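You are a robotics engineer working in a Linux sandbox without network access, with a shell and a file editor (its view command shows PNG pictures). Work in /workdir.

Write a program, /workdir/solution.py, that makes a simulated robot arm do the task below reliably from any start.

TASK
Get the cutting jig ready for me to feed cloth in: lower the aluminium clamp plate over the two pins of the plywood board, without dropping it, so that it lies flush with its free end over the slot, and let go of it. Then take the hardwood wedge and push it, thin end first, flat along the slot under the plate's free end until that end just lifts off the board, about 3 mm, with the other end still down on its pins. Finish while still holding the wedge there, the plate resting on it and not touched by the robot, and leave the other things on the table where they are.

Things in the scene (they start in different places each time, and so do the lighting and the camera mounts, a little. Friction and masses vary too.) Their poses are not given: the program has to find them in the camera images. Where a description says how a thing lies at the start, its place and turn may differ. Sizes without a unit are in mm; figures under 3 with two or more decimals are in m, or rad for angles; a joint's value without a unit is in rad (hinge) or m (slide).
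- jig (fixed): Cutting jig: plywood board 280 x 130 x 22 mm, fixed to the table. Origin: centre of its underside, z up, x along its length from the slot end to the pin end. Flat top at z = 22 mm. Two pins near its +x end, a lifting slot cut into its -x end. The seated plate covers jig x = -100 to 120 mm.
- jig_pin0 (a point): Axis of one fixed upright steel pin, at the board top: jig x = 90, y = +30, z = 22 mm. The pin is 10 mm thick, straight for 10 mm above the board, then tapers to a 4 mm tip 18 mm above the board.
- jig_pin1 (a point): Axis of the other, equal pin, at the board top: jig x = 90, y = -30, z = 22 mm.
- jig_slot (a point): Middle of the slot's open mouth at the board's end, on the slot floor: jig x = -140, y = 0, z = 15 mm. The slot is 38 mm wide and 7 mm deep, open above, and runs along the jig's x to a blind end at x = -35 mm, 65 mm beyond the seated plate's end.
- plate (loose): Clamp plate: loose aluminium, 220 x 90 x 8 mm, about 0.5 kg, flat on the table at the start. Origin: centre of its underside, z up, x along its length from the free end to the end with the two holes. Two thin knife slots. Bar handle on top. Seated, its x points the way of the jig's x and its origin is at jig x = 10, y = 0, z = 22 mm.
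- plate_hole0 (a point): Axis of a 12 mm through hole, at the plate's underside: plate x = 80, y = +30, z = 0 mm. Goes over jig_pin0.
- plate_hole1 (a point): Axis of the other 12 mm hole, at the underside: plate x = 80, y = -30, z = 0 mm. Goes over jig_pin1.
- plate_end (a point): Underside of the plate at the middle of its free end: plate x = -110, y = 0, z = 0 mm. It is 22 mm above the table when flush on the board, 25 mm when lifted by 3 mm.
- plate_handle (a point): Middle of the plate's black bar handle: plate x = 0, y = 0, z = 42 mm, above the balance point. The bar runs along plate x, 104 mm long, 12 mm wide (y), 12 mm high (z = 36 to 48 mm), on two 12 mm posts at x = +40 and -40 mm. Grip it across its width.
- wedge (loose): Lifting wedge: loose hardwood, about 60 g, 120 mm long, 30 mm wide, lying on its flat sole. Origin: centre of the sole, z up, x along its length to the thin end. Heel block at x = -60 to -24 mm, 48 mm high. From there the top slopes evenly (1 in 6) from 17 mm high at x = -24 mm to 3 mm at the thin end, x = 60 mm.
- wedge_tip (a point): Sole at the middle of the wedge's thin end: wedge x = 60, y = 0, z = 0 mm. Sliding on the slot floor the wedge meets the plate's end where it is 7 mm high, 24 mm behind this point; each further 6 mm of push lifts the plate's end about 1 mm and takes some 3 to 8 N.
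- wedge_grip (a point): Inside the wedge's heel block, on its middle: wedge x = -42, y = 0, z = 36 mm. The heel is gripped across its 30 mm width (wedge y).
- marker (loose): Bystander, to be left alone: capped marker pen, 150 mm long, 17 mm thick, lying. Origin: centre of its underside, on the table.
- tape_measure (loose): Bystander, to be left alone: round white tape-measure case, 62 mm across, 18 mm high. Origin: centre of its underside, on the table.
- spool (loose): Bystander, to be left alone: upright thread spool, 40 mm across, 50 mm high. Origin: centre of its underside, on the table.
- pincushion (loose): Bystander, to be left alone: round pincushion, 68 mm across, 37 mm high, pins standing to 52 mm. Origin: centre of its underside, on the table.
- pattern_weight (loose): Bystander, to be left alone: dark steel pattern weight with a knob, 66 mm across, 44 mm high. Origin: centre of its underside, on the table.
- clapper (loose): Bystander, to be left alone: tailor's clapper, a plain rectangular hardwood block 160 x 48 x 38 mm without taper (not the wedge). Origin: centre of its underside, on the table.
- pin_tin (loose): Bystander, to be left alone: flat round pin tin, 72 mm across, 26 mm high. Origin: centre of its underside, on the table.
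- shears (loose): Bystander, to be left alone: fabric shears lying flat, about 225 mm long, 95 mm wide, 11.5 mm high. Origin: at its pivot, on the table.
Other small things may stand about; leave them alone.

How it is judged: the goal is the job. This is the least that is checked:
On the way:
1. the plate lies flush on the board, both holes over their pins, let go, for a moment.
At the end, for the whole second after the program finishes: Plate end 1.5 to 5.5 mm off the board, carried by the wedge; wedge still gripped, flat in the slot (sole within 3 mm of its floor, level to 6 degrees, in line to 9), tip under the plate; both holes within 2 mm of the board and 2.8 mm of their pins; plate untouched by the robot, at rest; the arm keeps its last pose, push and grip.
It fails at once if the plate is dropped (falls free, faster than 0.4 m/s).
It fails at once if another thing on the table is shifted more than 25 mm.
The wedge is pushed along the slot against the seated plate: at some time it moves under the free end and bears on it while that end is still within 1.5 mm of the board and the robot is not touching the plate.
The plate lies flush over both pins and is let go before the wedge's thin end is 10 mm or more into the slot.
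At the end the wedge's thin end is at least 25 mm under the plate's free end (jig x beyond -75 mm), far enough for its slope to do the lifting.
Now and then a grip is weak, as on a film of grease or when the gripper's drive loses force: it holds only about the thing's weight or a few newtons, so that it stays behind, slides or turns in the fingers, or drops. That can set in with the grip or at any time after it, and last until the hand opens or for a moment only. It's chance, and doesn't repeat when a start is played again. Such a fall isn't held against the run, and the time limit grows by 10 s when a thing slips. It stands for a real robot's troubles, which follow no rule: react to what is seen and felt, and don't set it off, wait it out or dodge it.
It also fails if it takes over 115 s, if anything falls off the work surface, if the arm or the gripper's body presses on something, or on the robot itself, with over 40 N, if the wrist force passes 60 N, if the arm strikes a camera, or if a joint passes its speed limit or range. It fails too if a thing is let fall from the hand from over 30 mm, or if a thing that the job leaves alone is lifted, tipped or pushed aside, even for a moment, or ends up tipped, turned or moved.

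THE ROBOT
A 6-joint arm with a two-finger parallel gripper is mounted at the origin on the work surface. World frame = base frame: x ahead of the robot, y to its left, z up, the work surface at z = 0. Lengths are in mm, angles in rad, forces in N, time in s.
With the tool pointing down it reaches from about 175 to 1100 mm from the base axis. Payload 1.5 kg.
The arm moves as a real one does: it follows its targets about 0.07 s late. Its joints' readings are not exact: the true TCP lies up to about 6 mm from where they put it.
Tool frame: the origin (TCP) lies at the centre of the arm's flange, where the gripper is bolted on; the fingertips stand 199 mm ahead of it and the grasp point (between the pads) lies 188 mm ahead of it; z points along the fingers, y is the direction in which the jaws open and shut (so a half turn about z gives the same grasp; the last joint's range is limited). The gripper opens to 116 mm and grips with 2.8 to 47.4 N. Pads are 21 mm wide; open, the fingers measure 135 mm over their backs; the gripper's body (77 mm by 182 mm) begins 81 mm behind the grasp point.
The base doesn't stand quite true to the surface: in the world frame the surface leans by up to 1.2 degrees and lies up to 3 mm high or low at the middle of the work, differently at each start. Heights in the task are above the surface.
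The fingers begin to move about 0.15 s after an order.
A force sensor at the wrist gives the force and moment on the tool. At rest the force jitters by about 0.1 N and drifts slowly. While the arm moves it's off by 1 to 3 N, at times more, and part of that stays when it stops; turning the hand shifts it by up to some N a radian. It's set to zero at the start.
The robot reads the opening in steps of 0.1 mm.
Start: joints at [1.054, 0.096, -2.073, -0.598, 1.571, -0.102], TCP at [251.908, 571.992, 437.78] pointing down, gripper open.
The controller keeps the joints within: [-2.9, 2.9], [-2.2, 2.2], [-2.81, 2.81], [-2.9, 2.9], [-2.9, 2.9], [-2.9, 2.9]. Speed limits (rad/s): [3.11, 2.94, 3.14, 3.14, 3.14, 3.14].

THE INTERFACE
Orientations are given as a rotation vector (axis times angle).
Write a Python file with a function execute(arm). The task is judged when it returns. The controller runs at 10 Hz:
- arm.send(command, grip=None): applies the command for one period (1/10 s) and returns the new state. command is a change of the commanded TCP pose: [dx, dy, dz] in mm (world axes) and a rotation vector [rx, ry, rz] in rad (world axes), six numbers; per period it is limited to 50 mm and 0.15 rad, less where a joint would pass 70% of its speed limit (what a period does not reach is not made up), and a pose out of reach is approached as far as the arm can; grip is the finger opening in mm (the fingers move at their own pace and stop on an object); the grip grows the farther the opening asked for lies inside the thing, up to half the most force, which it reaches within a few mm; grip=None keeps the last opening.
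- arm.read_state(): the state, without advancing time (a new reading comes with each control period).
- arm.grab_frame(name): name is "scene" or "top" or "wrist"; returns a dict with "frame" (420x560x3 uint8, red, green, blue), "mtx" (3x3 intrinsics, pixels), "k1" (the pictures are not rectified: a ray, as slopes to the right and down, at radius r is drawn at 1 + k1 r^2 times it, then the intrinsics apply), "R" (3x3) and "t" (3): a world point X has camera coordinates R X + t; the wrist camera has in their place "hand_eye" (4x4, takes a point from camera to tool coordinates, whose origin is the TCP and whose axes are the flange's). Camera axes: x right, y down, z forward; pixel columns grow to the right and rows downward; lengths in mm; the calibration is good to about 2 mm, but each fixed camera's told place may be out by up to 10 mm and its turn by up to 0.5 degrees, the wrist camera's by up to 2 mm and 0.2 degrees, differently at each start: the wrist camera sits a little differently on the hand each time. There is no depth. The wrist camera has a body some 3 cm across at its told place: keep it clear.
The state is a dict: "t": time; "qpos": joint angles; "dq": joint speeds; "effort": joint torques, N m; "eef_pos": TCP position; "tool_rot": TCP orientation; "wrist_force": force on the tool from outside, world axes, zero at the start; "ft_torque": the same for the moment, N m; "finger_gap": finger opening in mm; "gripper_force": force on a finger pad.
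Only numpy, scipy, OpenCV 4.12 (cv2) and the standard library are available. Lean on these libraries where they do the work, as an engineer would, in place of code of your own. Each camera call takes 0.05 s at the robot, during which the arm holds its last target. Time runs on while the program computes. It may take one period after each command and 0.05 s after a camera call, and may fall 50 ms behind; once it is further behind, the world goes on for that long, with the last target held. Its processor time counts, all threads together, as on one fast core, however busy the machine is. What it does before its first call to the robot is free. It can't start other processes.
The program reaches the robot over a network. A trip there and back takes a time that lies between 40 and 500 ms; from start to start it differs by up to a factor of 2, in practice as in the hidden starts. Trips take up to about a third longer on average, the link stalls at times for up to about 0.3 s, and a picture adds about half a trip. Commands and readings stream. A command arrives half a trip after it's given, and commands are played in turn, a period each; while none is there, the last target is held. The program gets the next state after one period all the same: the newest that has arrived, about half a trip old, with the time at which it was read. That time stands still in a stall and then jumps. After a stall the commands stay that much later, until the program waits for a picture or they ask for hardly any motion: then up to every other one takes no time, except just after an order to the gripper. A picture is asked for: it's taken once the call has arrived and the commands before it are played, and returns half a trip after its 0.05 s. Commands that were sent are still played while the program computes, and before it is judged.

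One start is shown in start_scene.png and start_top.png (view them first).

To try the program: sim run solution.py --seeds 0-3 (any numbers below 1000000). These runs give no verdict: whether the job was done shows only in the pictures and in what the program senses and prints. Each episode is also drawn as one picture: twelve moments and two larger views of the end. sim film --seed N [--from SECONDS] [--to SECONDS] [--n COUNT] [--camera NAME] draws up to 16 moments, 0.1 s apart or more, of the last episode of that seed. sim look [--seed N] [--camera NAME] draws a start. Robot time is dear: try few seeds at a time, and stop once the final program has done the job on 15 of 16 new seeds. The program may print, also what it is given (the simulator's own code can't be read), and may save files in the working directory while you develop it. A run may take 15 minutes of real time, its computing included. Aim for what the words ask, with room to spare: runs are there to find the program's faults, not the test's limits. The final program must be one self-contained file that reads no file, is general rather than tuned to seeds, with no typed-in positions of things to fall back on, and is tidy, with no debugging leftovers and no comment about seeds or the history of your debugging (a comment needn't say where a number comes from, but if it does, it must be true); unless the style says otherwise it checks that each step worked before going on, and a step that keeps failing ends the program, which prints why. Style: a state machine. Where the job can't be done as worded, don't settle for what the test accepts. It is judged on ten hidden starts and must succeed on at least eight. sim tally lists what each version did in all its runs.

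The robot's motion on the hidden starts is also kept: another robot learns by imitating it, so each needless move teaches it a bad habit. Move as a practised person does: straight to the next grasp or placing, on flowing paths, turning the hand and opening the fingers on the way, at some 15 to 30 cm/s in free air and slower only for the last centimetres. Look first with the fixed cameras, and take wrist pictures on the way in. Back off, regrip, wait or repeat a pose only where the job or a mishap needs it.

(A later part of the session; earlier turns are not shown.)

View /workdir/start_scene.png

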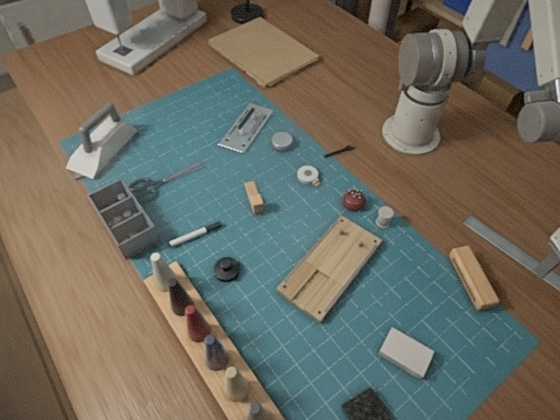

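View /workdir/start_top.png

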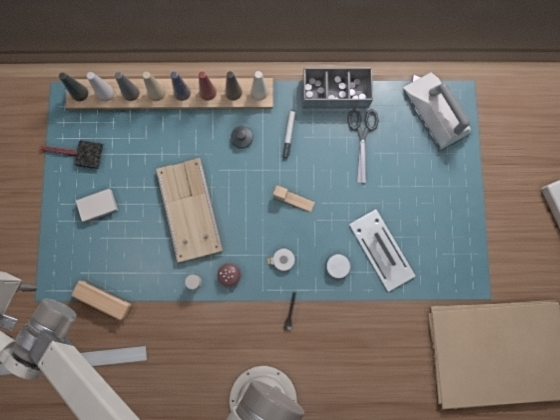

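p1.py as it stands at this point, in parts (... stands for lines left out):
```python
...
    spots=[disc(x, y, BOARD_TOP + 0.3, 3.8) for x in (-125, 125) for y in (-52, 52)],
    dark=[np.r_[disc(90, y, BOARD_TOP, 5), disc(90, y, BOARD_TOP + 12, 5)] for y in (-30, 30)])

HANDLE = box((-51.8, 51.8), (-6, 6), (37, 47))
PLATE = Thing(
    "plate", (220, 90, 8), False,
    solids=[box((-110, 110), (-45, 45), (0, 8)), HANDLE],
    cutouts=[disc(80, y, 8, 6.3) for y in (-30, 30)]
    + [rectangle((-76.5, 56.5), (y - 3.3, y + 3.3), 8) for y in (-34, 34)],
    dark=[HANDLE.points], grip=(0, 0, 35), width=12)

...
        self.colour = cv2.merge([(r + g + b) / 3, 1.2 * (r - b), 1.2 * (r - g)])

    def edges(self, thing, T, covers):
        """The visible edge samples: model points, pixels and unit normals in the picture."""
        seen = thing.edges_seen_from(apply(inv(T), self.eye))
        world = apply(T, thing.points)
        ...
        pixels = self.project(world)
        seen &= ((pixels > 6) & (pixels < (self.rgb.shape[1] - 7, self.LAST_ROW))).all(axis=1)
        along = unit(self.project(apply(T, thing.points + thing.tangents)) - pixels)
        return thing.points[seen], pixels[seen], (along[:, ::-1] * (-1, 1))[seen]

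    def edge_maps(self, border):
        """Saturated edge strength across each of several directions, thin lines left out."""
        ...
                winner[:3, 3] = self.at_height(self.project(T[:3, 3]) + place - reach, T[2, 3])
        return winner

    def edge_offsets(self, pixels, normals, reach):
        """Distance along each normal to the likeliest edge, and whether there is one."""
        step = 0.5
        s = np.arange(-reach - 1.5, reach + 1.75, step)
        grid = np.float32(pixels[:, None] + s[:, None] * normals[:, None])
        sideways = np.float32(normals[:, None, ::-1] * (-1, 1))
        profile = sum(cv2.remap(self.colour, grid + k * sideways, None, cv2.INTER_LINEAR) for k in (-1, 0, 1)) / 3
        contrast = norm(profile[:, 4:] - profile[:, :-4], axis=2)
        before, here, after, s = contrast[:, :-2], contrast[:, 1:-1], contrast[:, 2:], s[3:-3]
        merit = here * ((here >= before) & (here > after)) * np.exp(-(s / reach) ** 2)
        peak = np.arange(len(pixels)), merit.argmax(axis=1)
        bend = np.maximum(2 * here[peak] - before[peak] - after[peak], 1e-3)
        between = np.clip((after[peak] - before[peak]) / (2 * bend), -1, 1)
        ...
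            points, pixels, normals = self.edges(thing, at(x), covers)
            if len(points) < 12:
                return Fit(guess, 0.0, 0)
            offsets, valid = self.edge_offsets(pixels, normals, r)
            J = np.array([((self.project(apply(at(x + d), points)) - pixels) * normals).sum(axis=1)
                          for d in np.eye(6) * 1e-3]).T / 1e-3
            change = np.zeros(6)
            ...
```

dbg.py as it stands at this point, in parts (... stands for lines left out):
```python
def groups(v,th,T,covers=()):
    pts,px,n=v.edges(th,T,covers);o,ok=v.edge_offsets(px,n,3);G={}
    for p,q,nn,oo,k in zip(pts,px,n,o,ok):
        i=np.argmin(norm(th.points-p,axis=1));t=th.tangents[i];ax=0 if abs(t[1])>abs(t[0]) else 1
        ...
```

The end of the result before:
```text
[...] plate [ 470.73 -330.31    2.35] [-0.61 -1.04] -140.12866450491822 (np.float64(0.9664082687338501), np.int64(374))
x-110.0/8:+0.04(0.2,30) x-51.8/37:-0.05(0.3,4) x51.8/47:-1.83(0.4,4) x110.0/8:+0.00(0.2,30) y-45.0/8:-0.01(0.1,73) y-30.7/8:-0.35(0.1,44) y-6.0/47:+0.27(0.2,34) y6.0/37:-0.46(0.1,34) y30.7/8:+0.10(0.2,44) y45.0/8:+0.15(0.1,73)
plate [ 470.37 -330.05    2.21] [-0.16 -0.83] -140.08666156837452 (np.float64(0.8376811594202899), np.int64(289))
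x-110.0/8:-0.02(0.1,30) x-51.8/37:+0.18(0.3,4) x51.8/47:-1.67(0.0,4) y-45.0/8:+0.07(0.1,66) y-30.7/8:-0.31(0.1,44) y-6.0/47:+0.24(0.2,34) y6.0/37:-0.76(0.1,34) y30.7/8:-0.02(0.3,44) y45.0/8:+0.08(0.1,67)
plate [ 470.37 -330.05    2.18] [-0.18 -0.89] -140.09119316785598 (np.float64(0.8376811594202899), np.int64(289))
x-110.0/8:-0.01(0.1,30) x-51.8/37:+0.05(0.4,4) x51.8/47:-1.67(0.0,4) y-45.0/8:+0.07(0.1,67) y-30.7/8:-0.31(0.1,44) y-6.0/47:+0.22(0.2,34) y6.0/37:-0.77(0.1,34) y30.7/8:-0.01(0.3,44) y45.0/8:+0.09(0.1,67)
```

```bash
cd /workdir; python3 - <<'E'
s=open('p1.py').read()
s=s.replace("HANDLE = box((-51.8, 51.8), (-6, 6), (37, 47))","HANDLE = box((-51.5, 51.5), (-5.6, 5.6), (37, 44.5))   # shrunk, like the heel, for its rounded edges")
s=s.replace("(y - 3.3, y + 3.3)","(y - 3.1, y + 3.1)")
s=s.replace('''"""The visible edge samples: model points, pixels and unit normals in the picture."""''','''"""The visible edge samples: model points, pixels and outward normals in the picture."""''')
s=s.replace('''        return thing.points[seen], pixels[seen], (along[:, ::-1] * (-1, 1))[seen]
''','''        normals = along[:, ::-1] * (-1, 1)
        outward = self.project(apply(T, thing.points + thing.face_a + thing.face_b)) - pixels
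        normals[(normals * outward).sum(axis=1) < 0] *= -1
        return thing.points[seen], pixels[seen], normals[seen]
''')
s=s.replace('''    def edge_offsets(self, pixels, normals, reach):
        """Distance along each normal to the likeliest edge, and whether there is one."""
''','''    def edge_offsets(self, pixels, normals, reach, wood_ends):
        """Distance along each normal to the likeliest edge, and whether there is one.
        Where wood_ends is set, only an edge with the warmer colour inside will do."""
''')
s=s.replace('''        contrast = norm(profile[:, 4:] - profile[:, :-4], axis=2)
''','''        rise = profile[:, 4:] - profile[:, :-4]
        contrast = norm(rise, axis=2)
''')
s=s.replace('''        peak = np.arange(len''','''        merit[wood_ends[:, None] & (rise[:, 1:-1, 1] > 0)] = 0
        peak = np.arange(len''')
s=s.replace('''            offsets, valid = self.edge_offsets(pixels, normals, r)
''','''            beside_rule = (thing is JIG) & (abs(points[:, 1]) > 60)   # steel rules line the board's sides
            offsets, valid = self.edge_offsets(pixels, normals, r, beside_rule)
''')
open('p1.py','w').write(s)
s=open('dbg.py').read().replace("v.edge_offsets(px,n,3)","v.edge_offsets(px,n,3,(th is JIG)&(abs(pts[:,1])>60))");open('dbg.py','w').write(s)
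E
cat > p2.py <<'E'
# ---------------------------------------------------------------- motion

PERIOD = 0.1
TCP_TO_HAND = pose((0, 0, 188))          # "hand" is the tool frame moved to the grasp point
POINT_DOWN = pose(rotvec=(np.pi, 0, 0))
ARM_OFFSET = 64.0                        # the flange runs this far beside the arm's plane
WRIST_RANGE = 2.88
FAST, BRISK, TURN_RATE = 270.0, 160.0, 1.25
OPEN_MARGIN, SQUEEZE = 34.0, 12.0        # finger opening beyond, and inside, a thing's width


def base_angle(position):
    x, y = position[..., 0], position[..., 1]
    return np.arctan2(y, x) - np.arcsin(ARM_OFFSET / np.hypot(x, y))


def coordinates(hand):
    """Position, tilt (2) and yaw of a hand pose, the yaw unwound as the last joint needs it."""
    tilt = Rotation.align_vectors([hand[:3, 2]], [(0, 0, -1)])[0].as_rotvec()
    base = base_angle(hand[:3, 3])
    yaw = heading(pose(rotvec=-tilt) @ hand)
    return np.r_[hand[:3, 3], tilt[:2], base + (yaw - base + np.pi) % (2 * np.pi) - np.pi]


def hand_pose(q):
    return pose(q[:3], (q[3], q[4], 0)) @ turn(q[5]) @ POINT_DOWN


def wrist_angle(hand):
    q = coordinates(hand)
    return base_angle(q) - q[5]


class Robot:
    """Streams smooth hand paths to the arm and keeps its newest readings."""

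    def __init__(self, arm):
        self.arm = arm
        self.state = arm.read_state()
        self.target = coordinates(self.hand)

    @property
    def tcp(self):
        return pose(self.state["eef_pos"], self.state["tool_rot"])

    @property
    def hand(self):
        return self.tcp @ TCP_TO_HAND

    @property
    def aim(self):
        return hand_pose(self.target)

    @property
    def force(self):
        return np.array(self.state["wrist_force"])

    @property
    def gap(self):
        return self.state["finger_gap"]

    def step(self, q=None, grip=None):
        q = self.target if q is None else q
        old, new = (hand_pose(c) @ inv(TCP_TO_HAND) for c in (self.target, q))
        self.state = self.arm.send(np.r_[new[:3, 3] - old[:3, 3], rotvec_of(new @ inv(old))], grip=grip)
        self.target = q

    def move(self, *legs, grip=None, stop=None, blend=5):
        """Follow (hand pose, speed) legs with rounded corners.  Returns False if stop() cut it short."""
        knots, times = [self.target], [0.0]
        for hand, speed in legs:
            knots.append(coordinates(hand))
            change = knots[-1] - knots[-2]
            times.append(times[-1] + max(norm(change[:3]) / speed, norm(change[3:]) / TURN_RATE, 1e-3))
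        ticks = np.linspace(0, times[-1], int(np.ceil(times[-1] / PERIOD)) + 1)
        window = np.hanning(blend + 2)[1:-1]
        steps = np.array([np.convolve(np.diff(np.interp(ticks, times, c)), window / window.sum())
                          for c in np.transpose(knots)]).T
        path = self.target + steps.cumsum(axis=0)
        path[:, 5] = np.clip(path[:, 5], base_angle(path) - WRIST_RANGE, base_angle(path) + WRIST_RANGE)
        for q, step in zip(path, steps):
            self.step(q, grip)
            grip = None
            if stop and stop():
                while norm(step[:2]) > 6:       # brake gently from travelling speed
                    step = step * (0.5, 0.5, 0, 0, 0, 0)
                    self.step(self.target + step)
                return False
        return True

    def wait(self, done, seconds):
        for _ in range(round(seconds / PERIOD)):
            if done():
                return True
            self.step()
        return done()

    def look(self, settle=1):
        for _ in range(settle):
            self.step()
        shot = self.arm.grab_frame("wrist")
        self.state = self.arm.read_state()
        return WristView(shot, self.tcp, self.gap)


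E
cat > x3.py <<'E'
import pickle
exec(open('/workdir/dbg.py').read())
np.set_printoptions(precision=2,suppress=True,linewidth=200)
def sh(T): return np.r_[T[:3,3],rotvec_of(T)/DEG]
class Log:
    def __init__(s,a): s.a=a;s.L=[];s.S=[]
    def send(s,c,grip=None):
        st=s.a.send(c,grip=grip);s.L.append((s.tag,s.r.target.copy(),st));return st
    def read_state(s): return s.a.read_state()
    def grab_frame(s,n):
        f=s.a.grab_frame(n);s.S.append((n,f,s.a.read_state()));return f
def execute(arm):
    arm=Log(arm);r=arm.r=Robot(arm);ims=[]
    top,sc=FixedView(arm.grab_frame('top')),FixedView(arm.grab_frame('scene'))
    J,P,W=(find(t,top,sc)[1] for t in (JIG,PLATE,WEDGE))
    def pick(th,T,side):
        arm.tag='app'
        r.move((raised(T@th.hand_on(side),110),FAST),grip=th.width+34);v=r.look()
        F=v.fit(th,v.search(th,[T@turn(a*DEG) for a in range(-6,7,2)],40),8,(1,1,3) if th is PLATE else (.3,.3,3));print(th.name,sh(F.pose),F[1:]);ims.append(overlay(v,[(th,F.pose,())]))
        H=F.pose@th.hand_on(side);arm.tag='down'
        r.move((raised(H,40),BRISK),(H,100));arm.tag='close';r.step(grip=th.width-12);r.wait(lambda:False,1.2)
        return F.pose,inv(r.hand)@F.pose
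    P2,held=pick(PLATE,P,np.pi)
    J[:2,3]+=(P2-P)[:2,3];W[:2,3]+=(P2-P)[:2,3]
    S=pose((10,0,22));arm.tag='carry'
    r.move((raised(r.aim,78),BRISK),(raised(J@S@inv(held),58),FAST),(raised(J@S@inv(held),40),BRISK));v=r.look(2)
    Fp=v.fit(PLATE,v.hand@held,3,2);cov=[(PLATE,Fp.pose)];print('inhand',sh(inv(v.hand@held)@Fp.pose),Fp[1:]);held=inv(v.hand)@Fp.pose
    Fj=v.fit(JIG,v.search(JIG,[raised(J,z)@turn(a*DEG) for a in range(-4,5) for z in (-4,4)],30,cov),8,(1,1,3),cov);J=Fj.pose;print('jig',J[:3,3],J[:2,2]/DEG,Fj[1:]);ims.append(overlay(v,[(PLATE,Fp.pose,()),(JIG,J,cov)]))
    print(groups(v,JIG,J,cov));print(groups(v,PLATE,Fp.pose))
    H=J@S@inv(held);arm.tag='seat';f0=r.force
    r.move((raised(H,23),60),(raised(H,4),35),(raised(H,-3),5),stop=lambda:r.force[2]-f0[2]>5,blend=3);arm.tag='hold';r.wait(lambda:False,.6);print('contact',sh(inv(J@S)@r.hand@held))
    arm.tag='open';r.step(grip=64);r.wait(lambda:False,.8);v=r.look()
    Fp=v.fit(PLATE,J@S,3,2);cov=[(PLATE,Fp.pose)];Fj=v.fit(JIG,J,3,1,cov);print('seated',sh(inv(Fj.pose)@Fp.pose),sh(inv(J)@Fj.pose),Fp[1:],Fj[1:]);J=Fj.pose;ims.append(overlay(v,[(PLATE,Fp.pose,()),(JIG,J,cov)]))
    r.move((raised(r.aim,60),BRISK))
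    W[:3,:3]=(J@turn(heading(W)-heading(J)))[:3,:3]
    W2,held=pick(WEDGE,W,np.pi);arm.tag='carryw'
    at=lambda x,z:J@pose((x-60,0,15+z))@inv(held)
    r.move((raised(r.aim,78),BRISK),(at(-90,60),FAST));v=r.look(2)
    Fw=v.fit(WEDGE,v.hand@held,2,2);print('inhand',sh(inv(v.hand@held)@Fw.pose),Fw[1:]);cov=[(PLATE,J@S),(WEDGE,Fw.pose)]
    Fj=v.fit(JIG,J,3,.4,cov,pivot=(-130,0,22));print('jig',sh(inv(J)@Fj.pose),Fj[1:]);J=Fj.pose;ims.append(overlay(v,[(WEDGE,Fw.pose,()),(JIG,J,cov)]));print(groups(v,WEDGE,Fw.pose));print(groups(v,JIG,J,cov))
    f0=r.force;arm.tag='touch'
    r.move((at(-110,20),100),(at(-110,4),35),(at(-110,-3),4),stop=lambda:r.force[2]-f0[2]>2,blend=3);arm.tag='hold';r.wait(lambda:False,.6);c=sh(inv(J)@r.hand@held);print('contact',c)
    arm.tag='push';z=c[2]-15+.5
    r.move((at(-108,z),10),(at(-58,z),15),stop=lambda:norm(r.force-f0)>25,blend=3);r.wait(lambda:False,.6);v=r.look()
    Fw=v.fit(WEDGE,v.hand@held,2,2,cov[:1]);cov[1]=(WEDGE,Fw.pose);Fj=v.fit(JIG,J,3,.4,cov,pivot=(-130,0,22));print('end',sh(inv(Fj.pose)@Fw.pose),Fw[1:],Fj[1:]);ims.append(overlay(v,[(WEDGE,Fw.pose,()),(JIG,Fj.pose,cov)]))
    cv2.imwrite('/workdir/m.png',cv2.resize(np.vstack([np.hstack([i[:,200:920] for i in ims[k:k+3]]) for k in (0,3)]),None,fx=.92,fy=.92))
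    pickle.dump((arm.L,arm.S),open('/workdir/data/x.pkl','wb'))
E
cat p1.py p2.py x3.py > probe.py; sim run probe.py --seeds 0; cat > pl.py <<'E'
import pickle,sys,numpy as np
from scipy.spatial.transform import Rotation as R
np.set_printoptions(precision=1,suppress=True,linewidth=200,floatmode='fixed')
L=pickle.load(open(sys.argv[1],'rb'))[0]
for tag,q,s in L:
    if tag in sys.argv[2:]:
        h=s['eef_pos']+R.from_rotvec(s['tool_rot']).apply([0,0,188])
        print(tag,'%.2f'%s['t'],q[:3],h,s['wrist_force'],(s['ft_torque']*1000).astype(int),'%.1f %.1f'%(s['finger_gap'],s['gripper_force']))
E
python3 pl.py data/x.pkl close seat hold open touch push carry
```

View /workdir/m.png

```text
seed 0: ran (32.8 s, 0.71 s of it while the program computed)
  peaks (forces smoothed over 0.04 s; joint_speed as a share of its limit): {'wrist_N': 53.53, 'joint_speed': 0.28}
  printed:
    plate [ 470.74 -330.21    2.26    1.18    0.6  -140.14] (np.float64(1.0), np.int64(312))
    inhand [ 0.44 -0.17 -0.06  0.29 -0.75  0.03] (np.float64(0.9074074074074074), np.int64(196))
    jig [480.   253.21  -3.82] [-0.3  -0.01] (np.float64(0.8846153846153846), np.int64(115))
    y-65.0/22:+0.01(0.4,56) y65.0/22:-0.00(0.1,63)
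    x-110.0/8:-0.02(0.1,30) x-51.5/37:-0.04(0.1,3) y-45.0/8:-0.07(0.1,46) y-30.9/8:+0.45(0.1,28) y-5.6/44:+0.05(0.1,13) y5.6/37:-0.03(0.1,13) y30.9/8:-0.29(0.3,35) y45.0/8:+0.05(0.1,46)
    contact [-9.14 -1.88 11.13 -0.29  1.57 -0.06]
    seated [ 9.38 -0.3  17.87  5.64  0.88  0.34] [-0.    1.01  1.31 -0.04 -0.13 -0.12] (np.float64(0.6908212560386473), np.int64(143)) (np.float64(0.945054945054945), np.int64(86))
    wedge [ 514.18 -109.94    1.16    0.22   -0.53  111.11] (np.float64(0.8106060606060606), np.int64(107))
    inhand [ 1.87 -1.35 -2.48 -0.57 -0.75 -0.58] (np.float64(0.6935483870967742), np.int64(43))
    jig [-2.32  0.98 -0.94 -0.01 -0.02  0.04] (np.float64(1.0), np.int64(27))
    x-59.8/0:-0.12(0.3,10) x-59.8/47:-0.12(0.3,10) x-24.2/47:-0.11(0.6,3) y-15.0/-1:-0.08(0.1,5) y-15.0/47:-0.25(0.4,2) y15.0/47:-0.14(0.0,2)
    x-140.0/0:+0.11(0.2,8) x-140.0/22:-0.04(0.0,8) y65.0/22:-0.04(0.1,4)
    contact [-172.44   -0.25   20.46   -0.04    0.37   -0.02]
    end [-116.64   -2.02   19.26   -0.51   -1.31   -1.24] (np.float64(0.8032786885245902), np.int64(49)) (np.float64(0.8679245283018868), np.int64(46))
seed 0 drawn, picture: /workdir/pics/film_26_0.png
1 run
close 6.81 [ 470.3 -330.7   37.3] [ 470.8 -330.4   41.2] [ 1.1 -0.8 -0.3] [-34 -25  -5] 46.0 0.0
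close 6.92 [ 470.3 -330.7   37.3] [ 470.6 -330.3   38.1] [ 0.7 -0.4  0.1] [-34 -31  -8] 46.0 0.0
close 7.00 [ 470.3 -330.7   37.3] [ 470.8 -330.4   38.0] [ 0.9 -0.2  0.3] [-41 -23  -6] 46.0 0.0
close 7.12 [ 470.3 -330.7   37.3] [ 470.8 -330.5   38.0] [ 1.0 -0.4  0.2] [-37 -25 -11] 44.5 0.0
close 7.22 [ 470.3 -330.7   37.3] [ 470.8 -330.4   38.0] [ 0.9 -0.4  0.1] [-28 -24  -4] 33.9 0.0
close 7.32 [ 470.3 -330.7   37.3] [ 470.8 -330.5   38.0] [ 0.9 -0.4  0.1] [-29 -31 -12] 21.1 0.0
close 7.40 [ 470.3 -330.7   37.3] [ 470.8 -330.5   38.0] [ 0.8 -0.3  0.4] [-17   0  -9] 11.7 23.7
close 7.52 [ 470.3 -330.7   37.3] [ 470.8 -330.5   38.0] [ 0.8 -0.2  0.3] [-9 -4 -3] 11.7 23.7
close 7.59 [ 470.3 -330.7   37.3] [ 470.8 -330.5   38.0] [ 0.8 -0.2  0.3] [-14  -3  -3] 11.7 23.7
close 7.71 [ 470.3 -330.7   37.3] [ 470.8 -330.5   38.0] [ 1.4 -0.8  0.1] [-133 -142  -16] 11.7 23.7
close 7.82 [ 470.3 -330.7   37.3] [ 470.8 -330.5   38.0] [ 2.3 -1.3  0.7] [-267 -294  -13] 11.7 23.7
close 7.89 [ 470.3 -330.7   37.3] [ 470.8 -330.4   38.0] [ 2.4 -1.5  0.7] [-271 -291  -19] 11.7 23.7
close 8.02 [ 470.3 -330.7   37.3] [ 470.8 -330.4   38.0] [ 2.3 -1.6  0.8] [-270 -301   -7] 11.7 23.7
carry 8.09 [ 470.3 -330.7   37.3] [ 470.8 -330.4   38.0] [ 2.3 -1.4  0.7] [-268 -294   -4] 11.7 23.7
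carry 8.21 [ 470.3 -330.7   38.6] [ 470.7 -330.4   38.0] [ 2.3 -1.4  0.8] [-257 -301  -21] 11.7 23.7
carry 8.32 [ 470.3 -330.7   43.8] [ 470.8 -330.4   38.0] [ 2.4 -1.3  0.7] [-269 -303  -12] 11.7 23.7
carry 8.42 [ 470.3 -330.7   54.4] [ 470.1 -329.9   38.2] [ 1.4 -0.8 -6.0] [-141  -99   -9] 11.7 23.7
carry 8.52 [ 470.3 -330.7   68.8] [ 468.2 -328.1   42.0] [ 0.4  0.4 -7.7] [-16  35  -9] 11.7 23.7
carry 8.61 [ 470.3 -330.5   84.5] [ 468.5 -328.4   52.9] [ 1.0 -1.1 -7.5] [-83 -36 -13] 11.7 23.7
carry 8.69 [ 470.4 -327.9   98.8] [ 468.8 -328.7   66.0] [ 1.0 -0.7 -6.3] [-77 -48 -11] 11.7 23.7
carry 8.82 [ 470.6 -318.5  109.0] [ 468.3 -328.2   86.0] [ 0.9 -0.1 -6.8] [-61 -16  -1] 11.7 23.7
carry 8.92 [ 470.9 -300.3  114.0] [ 468.1 -327.5  100.9] [ 0.4 -1.6 -5.2] [-245   34  -14] 11.7 23.7
carry 9.01 [ 471.4 -275.8  115.3] [ 469.4 -321.4  111.9] [ 1.1 -2.6 -4.4] [-361   23  -12] 11.7 23.7
carry 9.12 [ 471.8 -249.1  115.3] [ 470.1 -301.9  117.4] [ 0.7 -2.4 -4.7] [-248  -26  -14] 11.7 23.7
carry 9.21 [ 472.3 -222.5  115.3] [ 469.6 -277.9  117.1] [ 0.4 -2.1 -6.7] [-137  -26  -11] 11.7 23.7
carry 9.32 [ 472.8 -195.8  115.4] [ 468.6 -247.0  115.1] [ 1.0 -0.5 -6.9] [-28  24   0] 11.7 23.7
carry 9.41 [ 473.3 -169.2  115.4] [ 469.1 -222.3  114.9] [ 0.7 -0.8 -4.9] [-82 -16   0] 11.7 23.7
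carry 9.45 [ 473.8 -142.6  115.4] [ 469.4 -211.2  114.9] [ 1.5 -0.5 -5.4] [-50 -54 -12] 11.7 23.7
carry 9.61 [ 474.3 -115.9  115.4] [ 470.6 -169.3  115.1] [ 2.7 -1.3 -4.8] [-85 -38 -13] 11.7 23.7
carry 9.69 [474.8 -89.3 115.5] [ 471.1 -147.1  115.2] [ 1.8 -1.0 -6.1] [-72 -46 -15] 11.7 23.7
carry 9.81 [475.3 -62.6 115.5] [ 471.8 -116.2  115.2] [ 1.2 -1.1 -6.3] [-72 -50 -11] 11.7 23.7
carry 9.92 [475.8 -36.0 115.5] [472.5 -87.4 115.2] [ 1.2 -0.4 -6.9] [-73 -49  -9] 11.7 23.7
carry 9.98 [476.3  -9.3 115.5] [472.9 -69.7 115.2] [ 0.5 -0.2 -6.7] [-71 -67 -11] 11.7 23.7
carry 10.10 [476.8  17.3 115.5] [473.7 -38.8 115.2] [ 2.2 -1.1 -6.2] [-58 -55 -17] 11.7 23.7
carry 10.22 [477.3  43.9 115.6] [474.4  -7.9 115.3] [ 1.0 -0.7 -6.1] [ -81 -105  -20] 11.7 23.7
carry 10.32 [477.8  70.6 115.6] [474.1  17.6 115.3] [ 1.8 -2.1 -6.2] [ -82 -107  -14] 11.7 23.7
carry 10.42 [478.3  97.2 115.6] [472.5  42.0 115.2] [ 1.8 -1.1 -5.2] [ -89 -122   -3] 11.7 23.7
carry 10.52 [478.8 123.9 115.6] [471.6  67.0 114.8] [ 1.5 -1.9 -6.1] [-83 -19 -16] 11.7 23.7
carry 10.62 [479.3 150.5 115.6] [472.8  93.4 115.2] [ 2.1 -2.2 -6.2] [-60 -49 -18] 11.7 23.7
carry 10.69 [479.8 177.2 115.7] [473.9 113.2 115.7] [ 2.7 -2.0 -5.0] [-64 -67 -17] 11.7 23.7
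carry 10.81 [480.3 203.5 115.5] [475.5 144.1 116.3] [ 1.3 -2.6 -5.9] [-56 -91 -22] 11.7 23.7
carry 10.92 [480.8 227.0 113.7] [476.1 172.6 116.2] [ 2.6 -2.1 -6.3] [-53 -57 -23] 11.7 23.7
carry 11.01 [481.1 243.5 109.0] [476.8 196.4 116.2] [ 1.8 -1.5 -5.9] [  4 -44 -19] 11.7 23.7
carry 11.12 [481.2 251.4 103.2] [477.8 222.0 114.7] [ 1.5 -0.9 -5.6] [ 179 -109  -17] 11.7 23.7
carry 11.21 [481.3 253.4  99.0] [477.1 237.6 110.1] [ 1.3  0.7 -6.6] [189 -54 -33] 11.7 23.7
carry 11.32 [481.3 253.4  97.7] [477.4 247.1 103.5] [ 1.4 -1.1 -6.3] [ 96 -80 -24] 11.7 23.7
carry 11.42 [481.3 253.4  97.7] [478.6 250.1  98.9] [ 1.9 -1.8 -7.1] [   7 -101  -20] 11.7 23.7
seat 12.00 [481.3 253.4  97.7] [481.5 253.4  98.7] [ 2.0 -1.8 -6.3] [-62 -69 -27] 11.7 23.7
seat 12.11 [480.6 253.3  96.4] [481.5 253.4  98.4] [ 2.0 -1.8 -6.2] [-57 -69 -21] 11.7 23.7
seat 12.20 [478.5 253.1  92.6] [481.8 253.6  98.4] [ 2.0 -1.9 -5.9] [-57 -52 -21] 11.7 23.7
seat 12.31 [475.8 252.8  87.4] [483.3 254.5  98.3] [ 1.7 -1.8 -5.9] [-75 -29 -25] 11.7 23.7
seat 12.40 [473.0 252.6  82.3] [484.0 255.4  96.4] [ 2.4 -1.3 -5.3] [ -29 -199  -23] 11.7 23.7
seat 12.49 [471.0 252.3  77.5] [479.8 254.5  90.2] [ 1.9 -0.8 -5.8] [-52 -70 -21] 11.7 23.7
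seat 12.60 [470.2 252.3  73.7] [473.5 252.9  82.2] [ 1.6 -1.5 -6.3] [-107   72  -14] 11.7 23.7
seat 12.71 [470.2 252.3  70.2] [473.5 253.0  79.1] [ 8.6 -1.9 -1.5] [  -56 -1356   -52] 11.7 23.7
seat 12.80 [470.2 252.3  66.8] [474.3 253.3  76.7] [ 9.6 -1.4 -1.2] [   34 -1408   -37] 11.7 23.7
seat 12.90 [470.2 252.3  63.4] [474.3 253.3  73.4] [ 9.1 -0.4 -4.0] [  183 -1637    -4] 11.7 23.7
seat 13.00 [470.2 252.3  60.3] [474.3 253.4  70.4] [ 9.3 -0.9 -4.0] [  162 -1621    -3] 11.7 23.7
seat 13.08 [470.2 252.3  58.2] [474.6 253.4  67.7] [11.8 -1.3 -1.9] [   25 -1932    13] 11.7 23.7
seat 13.18 [470.2 252.3  57.3] [476.0 253.8  66.1] [-11.1  -7.9  40.6] [-1330  2548   -24] 11.7 23.6
hold 13.31 [470.2 252.3  56.8] [477.5 254.3  65.7] [-13.2 -11.4  47.1] [-1981  2625   -32] 11.7 23.6
hold 13.41 [470.2 252.3  56.8] [478.0 254.4  65.3] [-13.1 -12.3  50.0] [-2151  2585   -43] 11.7 23.6
hold 13.51 [470.2 252.3  56.8] [478.2 254.4  65.1] [ -8.2 -10.6  43.3] [-1803  1505   -37] 11.7 23.7
hold 13.60 [470.2 252.3  56.8] [478.2 254.4  65.1] [-11.3 -12.1  48.2] [-2110  2160   -46] 11.7 23.6
hold 13.71 [470.2 252.3  56.8] [478.2 254.4  65.1] [-11.2 -12.1  48.3] [-2115  2164   -47] 11.7 23.6
hold 13.81 [470.2 252.3  56.8] [478.2 254.4  65.1] [-11.4 -12.0  48.2] [-2118  2167   -43] 11.7 23.6
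open 13.89 [470.2 252.3  56.8] [478.2 254.4  65.1] [-11.2 -11.9  48.1] [-2108  2163   -50] 11.7 23.6
open 14.01 [470.2 252.3  56.8] [478.2 254.4  65.1] [-11.4 -11.9  48.2] [-2116  2164   -49] 11.7 23.6
open 14.11 [470.2 252.3  56.8] [478.2 254.4  65.1] [-11.3 -11.9  48.3] [-2118  2168   -45] 11.7 23.6
open 14.18 [470.2 252.3  56.8] [478.2 254.4  65.1] [-11.3 -11.9  48.2] [-2109  2162   -51] 11.7 23.6
open 14.29 [470.2 252.3  56.8] [475.0 253.3  61.4] [ 2.3 -1.3  0.7] [-68 -78 -22] 19.8 0.0
open 14.40 [470.2 252.3  56.8] [473.1 252.8  59.2] [ 2.1 -2.1 -0.1] [-84 -54 -24] 33.5 0.0
open 14.49 [470.2 252.3  56.8] [472.2 252.6  58.4] [ 2.0 -1.7  0.1] [-82 -56 -27] 45.4 0.0
open 14.59 [470.2 252.3  56.8] [471.6 252.4  58.0] [ 2.0 -1.6 -0.1] [-78 -56 -27] 58.5 0.0
open 14.69 [470.2 252.3  56.8] [471.2 252.3  57.8] [ 1.9 -1.7  0.0] [-80 -54 -16] 63.3 0.0
open 14.79 [470.2 252.3  56.8] [470.8 252.5  57.6] [ 1.9 -1.8  0.1] [-75 -57 -22] 63.9 0.0
open 15.29 [470.2 252.3  56.8] [470.3 252.7  57.3] [ 1.9 -1.6  0.1] [-70 -65 -20] 64.0 0.0
open 15.39 [470.2 252.3  58.0] [470.3 252.7  57.3] [ 1.9 -1.8  0.1] [-74 -68 -20] 64.0 0.0
open 15.48 [470.2 252.3  63.0] [470.2 252.6  57.2] [ 1.8 -1.7  0.3] [-72 -67 -29] 64.0 0.0
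open 15.56 [470.2 252.3  73.0] [469.5 252.3  56.6] [ 2.0 -2.1 -0.2] [-79 -78 -21] 64.0 0.0
open 15.69 [470.2 252.3  86.8] [468.3 251.9  61.7] [ 2.1 -2.0 -1.1] [-80 -68 -24] 64.0 0.0
open 15.78 [470.2 252.3 100.5] [468.5 252.0  72.6] [ 2.5 -1.3 -0.4] [-76 -74 -15] 64.0 0.0
open 15.88 [470.2 252.3 110.5] [468.1 251.8  87.1] [ 2.5 -1.5 -0.2] [-77 -71 -18] 64.0 0.0
open 15.98 [470.2 252.3 115.5] [466.9 251.4 100.3] [ 2.0 -1.7  0.4] [-71 -64 -22] 64.0 0.0
close 19.90 [ 528.5 -147.5   33.9] [ 528.9 -147.8   38.2] [ 0.3 -4.6 -0.2] [-189  -25  -45] 64.0 0.0
close 19.98 [ 528.5 -147.5   33.9] [ 528.6 -147.7   35.4] [ 0.9 -4.7 -0.2] [-186  -32  -45] 64.0 0.0
close 20.10 [ 528.5 -147.5   33.9] [ 528.8 -147.8   34.5] [ 0.9 -4.5  0.3] [-179  -34  -40] 64.0 0.0
close 20.18 [ 528.5 -147.5   33.9] [ 528.8 -147.8   34.6] [ 1.1 -4.4  0.3] [-186  -29  -36] 64.0 0.0
close 20.28 [ 528.5 -147.5   33.9] [ 528.7 -147.8   34.5] [ 0.8 -4.5  0.2] [-191  -23  -38] 55.9 0.0
close 20.40 [ 528.5 -147.5   33.9] [ 528.6 -147.7   34.5] [ 0.8 -4.4  0.1] [-194  -28  -34] 41.3 0.0
close 20.49 [ 528.5 -147.5   33.9] [ 528.6 -147.7   34.5] [ 1.4 -3.6  0.7] [ -80 -150  -66] 29.8 23.8
close 20.59 [ 528.5 -147.5   33.9] [ 528.6 -147.7   34.5] [ 1.3 -4.4  0.4] [-170  -75  -42] 29.8 23.7
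close 20.69 [ 528.5 -147.5   33.9] [ 528.6 -147.7   34.5] [ 1.2 -4.4  0.6] [-180  -83  -46] 29.8 23.7
close 20.80 [ 528.5 -147.5   33.9] [ 528.6 -147.7   34.5] [ 1.2 -4.4  0.3] [-173  -83  -50] 29.8 23.7
close 20.90 [ 528.5 -147.5   33.9] [ 528.6 -147.7   34.5] [ 1.2 -4.4  0.3] [-172  -76  -39] 29.8 23.7
close 20.98 [ 528.5 -147.5   33.9] [ 528.6 -147.7   34.4] [ 1.1 -4.5  0.5] [-178  -84  -42] 29.8 23.7
close 21.09 [ 528.5 -147.5   33.9] [ 528.6 -147.7   34.5] [ 1.2 -4.4  0.4] [-181  -82  -44] 29.8 23.7
touch 24.45 [669.7 261.1 106.7] [669.8 260.3 107.6] [ 1.9 -2.0 -0.7] [-78 -68 -22] 29.8 23.7
touch 24.58 [670.9 261.2 104.5] [670.0 260.9 107.4] [ 2.0 -1.7 -0.5] [-66 -74 -23] 29.8 23.7
touch 24.67 [674.4 261.2  98.0] [670.1 261.3 107.2] [ 1.6 -1.5 -0.4] [-68 -73 -18] 29.8 23.7
touch 24.78 [679.2 261.2  89.3] [670.8 261.5 104.1] [ 1.2 -1.7  0.2] [-72 -59 -21] 29.8 23.7
touch 24.89 [684.0 261.3  80.6] [673.5 262.3  97.2] [ 1.7 -1.5 -0.6] [-75 -53 -20] 29.8 23.7
touch 24.99 [688.4 261.3  72.3] [678.0 263.6  89.6] [ 1.4 -2.3 -0.5] [-74 -79 -24] 29.8 23.7
touch 25.09 [691.3 261.4  65.7] [682.6 264.6  80.3] [ 2.0 -1.2 -1.0] [-59 -77 -18] 29.8 23.7
touch 25.18 [692.2 261.4  61.3] [686.5 264.3  73.0] [ 1.8 -2.0 -0.7] [-62 -88 -20] 29.8 23.7
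touch 25.27 [692.2 261.4  57.8] [690.3 263.2  66.1] [ 2.1 -2.0 -0.5] [ -74 -100  -19] 29.8 23.7
touch 25.39 [692.2 261.4  54.3] [692.2 262.1  61.0] [ 1.9 -1.8 -0.7] [-80 -93 -27] 29.8 23.7
touch 25.48 [692.2 261.4  51.4] [692.6 261.8  58.7] [ 1.9 -1.6 -0.4] [-75 -76 -24] 29.8 23.7
touch 25.58 [692.2 261.4  49.7] [693.0 261.7  56.1] [ 2.4 -1.8 -0.8] [-72 -84 -18] 29.8 23.7
touch 25.68 [692.2 261.4  49.0] [693.5 261.7  53.6] [ 2.8 -2.7  5.4] [-275   29   45] 29.8 23.7
hold 25.77 [692.2 261.4  48.6] [694.0 261.6  52.3] [ 3.4 -2.2  6.1] [-193   -7   18] 29.8 23.7
hold 25.89 [692.2 261.4  48.6] [694.3 261.7  51.7] [ 3.2 -2.4  6.2] [-213   67   25] 29.8 23.7
hold 25.98 [692.2 261.4  48.6] [694.4 261.7  51.5] [ 3.1 -2.6  6.4] [-247   40   44] 29.8 23.7
hold 26.09 [692.2 261.4  48.6] [694.4 261.7  51.4] [ 3.1 -2.7  6.4] [-237   89   40] 29.8 23.7
hold 26.18 [692.2 261.4  48.6] [694.4 261.7  51.4] [ 3.2 -2.5  6.4] [-238   88   39] 29.8 23.7
hold 26.28 [692.2 261.4  48.6] [694.4 261.7  51.4] [ 3.1 -2.5  6.4] [-238   88   43] 29.8 23.7
push 26.39 [692.2 261.4  48.6] [694.4 261.7  51.4] [ 3.1 -2.4  6.5] [-242   82   37] 29.8 23.7
push 26.48 [692.1 261.4  48.9] [694.4 261.7  51.4] [ 3.1 -2.6  6.4] [-230   85   37] 29.8 23.7
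push 26.57 [691.6 261.4  49.5] [694.4 261.7  51.5] [ 3.2 -2.6  6.4] [-236   92   40] 29.8 23.7
push 26.68 [691.1 261.3  50.3] [694.4 261.7  51.4] [ 3.2 -2.6  6.4] [-237   91   34] 29.8 23.7
push 26.79 [690.5 261.3  51.1] [694.4 261.7  51.5] [ 3.0 -2.5  6.3] [-242   81   35] 29.8 23.7
push 26.85 [689.5 261.3  51.5] [694.4 261.7  51.4] [ 3.0 -2.5  6.5] [-243   89   38] 29.8 23.7
push 26.92 [688.1 261.2  51.7] [694.4 261.7  51.4] [ 3.1 -2.6  6.4] [-245   86   39] 29.8 23.7
push 26.92 [686.6 261.1  51.7] [694.4 261.7  51.4] [ 3.1 -2.6  6.4] [-245   86   39] 29.8 23.7
push 27.16 [685.1 261.0  51.7] [693.7 261.5  51.9] [ 2.4 -1.8  0.7] [ -34 -116  -28] 29.8 23.7
push 27.28 [683.6 261.0  51.6] [691.1 260.8  51.9] [ 2.7 -1.6  0.4] [ -46 -115  -29] 29.8 23.7
push 27.39 [682.2 260.9  51.6] [688.6 260.1  51.9] [ 2.3 -1.5 -0.0] [ -50 -108  -33] 29.8 23.7
push 27.47 [680.7 260.8  51.6] [686.8 259.6  51.9] [ 2.2 -1.4  0.6] [ -52 -101  -28] 29.8 23.7
push 27.59 [679.2 260.8  51.6] [684.4 258.9  51.9] [ 2.3 -1.3  0.6] [ -51 -124  -35] 29.8 23.7
push 27.69 [677.7 260.7  51.6] [683.0 258.6  52.1] [ 2.3 -1.8 -0.5] [ -70 -104  -20] 29.8 23.7
push 27.78 [676.2 260.6  51.6] [681.5 259.1  52.1] [ 2.2 -1.5  0.2] [-93 -99 -17] 29.8 23.7
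push 27.89 [674.7 260.5  51.6] [679.7 259.9  52.3] [ 2.3 -1.9  0.0] [-77 -96 -21] 29.8 23.7
push 27.97 [673.2 260.5  51.6] [678.4 260.2  52.3] [ 2.1 -2.0 -0.1] [ -80 -102  -18] 29.8 23.7
push 28.08 [671.7 260.4  51.6] [676.7 260.6  52.4] [ 2.7 -1.7  0.2] [ -73 -110  -22] 29.8 23.7
push 28.16 [670.2 260.3  51.6] [675.5 260.6  52.4] [ 2.6 -1.7  0.2] [ -67 -143  -26] 29.8 23.7
push 28.27 [668.7 260.3  51.6] [674.0 260.6  52.6] [ 3.1 -1.7 -0.4] [ -27 -429  -25] 29.8 23.7
push 28.38 [667.2 260.2  51.6] [672.7 260.5  52.7] [ 4.4 -1.7 -0.6] [ -14 -713   -8] 29.8 23.7
push 28.42 [665.7 260.1  51.6] [672.1 260.5  52.8] [ 3.9 -1.7 -0.3] [ -12 -706  -17] 29.8 23.7
push 28.42 [664.2 260.0  51.6] [672.1 260.5  52.8] [ 3.9 -1.7 -0.3] [ -12 -706  -17] 29.8 23.7
push 28.69 [662.7 260.0  51.6] [668.0 260.3  52.8] [ 4.8 -1.5  0.5] [  23 -807  -36] 29.8 23.7
push 28.78 [661.2 259.9  51.6] [666.7 260.3  52.9] [ 4.7 -1.6  1.2] [  33 -819  -34] 29.8 23.7
push 28.89 [659.7 259.8  51.6] [665.8 260.3  52.9] [ 5.2 -1.7  1.3] [  19 -848  -19] 29.8 23.7
push 28.95 [658.2 259.8  51.6] [665.1 260.2  52.9] [ 5.4 -1.4  1.8] [  35 -875  -31] 29.8 23.7
push 29.08 [656.7 259.7  51.6] [663.1 260.1  53.0] [ 5.6 -1.6  2.8] [  35 -914  -31] 29.8 23.7
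push 29.18 [655.2 259.6  51.6] [661.5 260.1  53.0] [ 5.7 -1.8  3.2] [  39 -956  -34] 29.8 23.7
push 29.27 [653.7 259.5  51.6] [660.3 260.1  53.1] [ 6.1 -1.7  3.8] [  45 -997  -40] 29.8 23.7
push 29.38 [652.2 259.5  51.6] [658.7 259.9  53.2] [ 6.4 -1.8  4.6] [   47 -1049   -37] 29.8 23.7
push 29.49 [650.7 259.4  51.6] [657.1 259.9  53.2] [ 6.6 -1.4  5.4] [   47 -1103   -32] 29.8 23.7
push 29.57 [649.2 259.3  51.6] [656.0 259.9  53.2] [ 6.5 -1.6  5.4] [   65 -1110   -28] 29.8 23.7
push 29.67 [647.7 259.3  51.6] [654.6 259.8  53.3] [ 6.7 -1.6  5.2] [   61 -1124   -46] 29.8 23.7
push 29.77 [646.2 259.2  51.5] [653.1 259.8  53.4] [ 6.6 -1.2  5.8] [   66 -1142   -47] 29.8 23.7
push 29.89 [644.7 259.1  51.5] [651.4 259.7  53.4] [ 6.9 -1.4  5.7] [   69 -1170   -45] 29.8 23.7
push 29.98 [643.2 259.0  51.5] [650.1 259.6  53.5] [ 7.2 -1.3  5.9] [   72 -1174   -35] 29.8 23.7
push 30.05 [641.7 259.0  51.5] [649.1 259.6  53.5] [ 7.1 -1.4  5.9] [   79 -1192   -42] 29.8 23.7
push 30.15 [640.6 258.9  51.5] [647.7 259.6  53.6] [ 6.7 -1.6  6.3] [   89 -1205   -45] 29.8 23.7
push 30.15 [640.3 258.9  51.5] [647.7 259.6  53.6] [ 6.7 -1.6  6.3] [   89 -1205   -45] 29.8 23.7
push 30.37 [640.3 258.9  51.5] [644.6 259.4  53.7] [ 7.1 -1.5  6.3] [   96 -1243   -42] 29.8 23.7
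push 30.48 [640.3 258.9  51.5] [643.0 259.4  53.7] [ 7.9 -1.3  5.9] [  121 -1477   -55] 29.8 23.7
push 30.58 [640.3 258.9  51.5] [642.1 259.4  53.8] [ 6.8 -1.7  6.7] [   88 -1204   -37] 29.8 23.7
push 30.68 [640.3 258.9  51.5] [641.9 259.3  53.8] [ 6.8 -1.6  6.7] [   79 -1198   -41] 29.8 23.7
push 30.79 [640.3 258.9  51.5] [641.9 259.3  53.8] [ 6.8 -1.5  6.9] [   82 -1199   -35] 29.8 23.7
push 30.88 [640.3 258.9  51.5] [641.9 259.3  53.8] [ 6.8 -1.5  7.0] [   75 -1189   -42] 29.8 23.7
```

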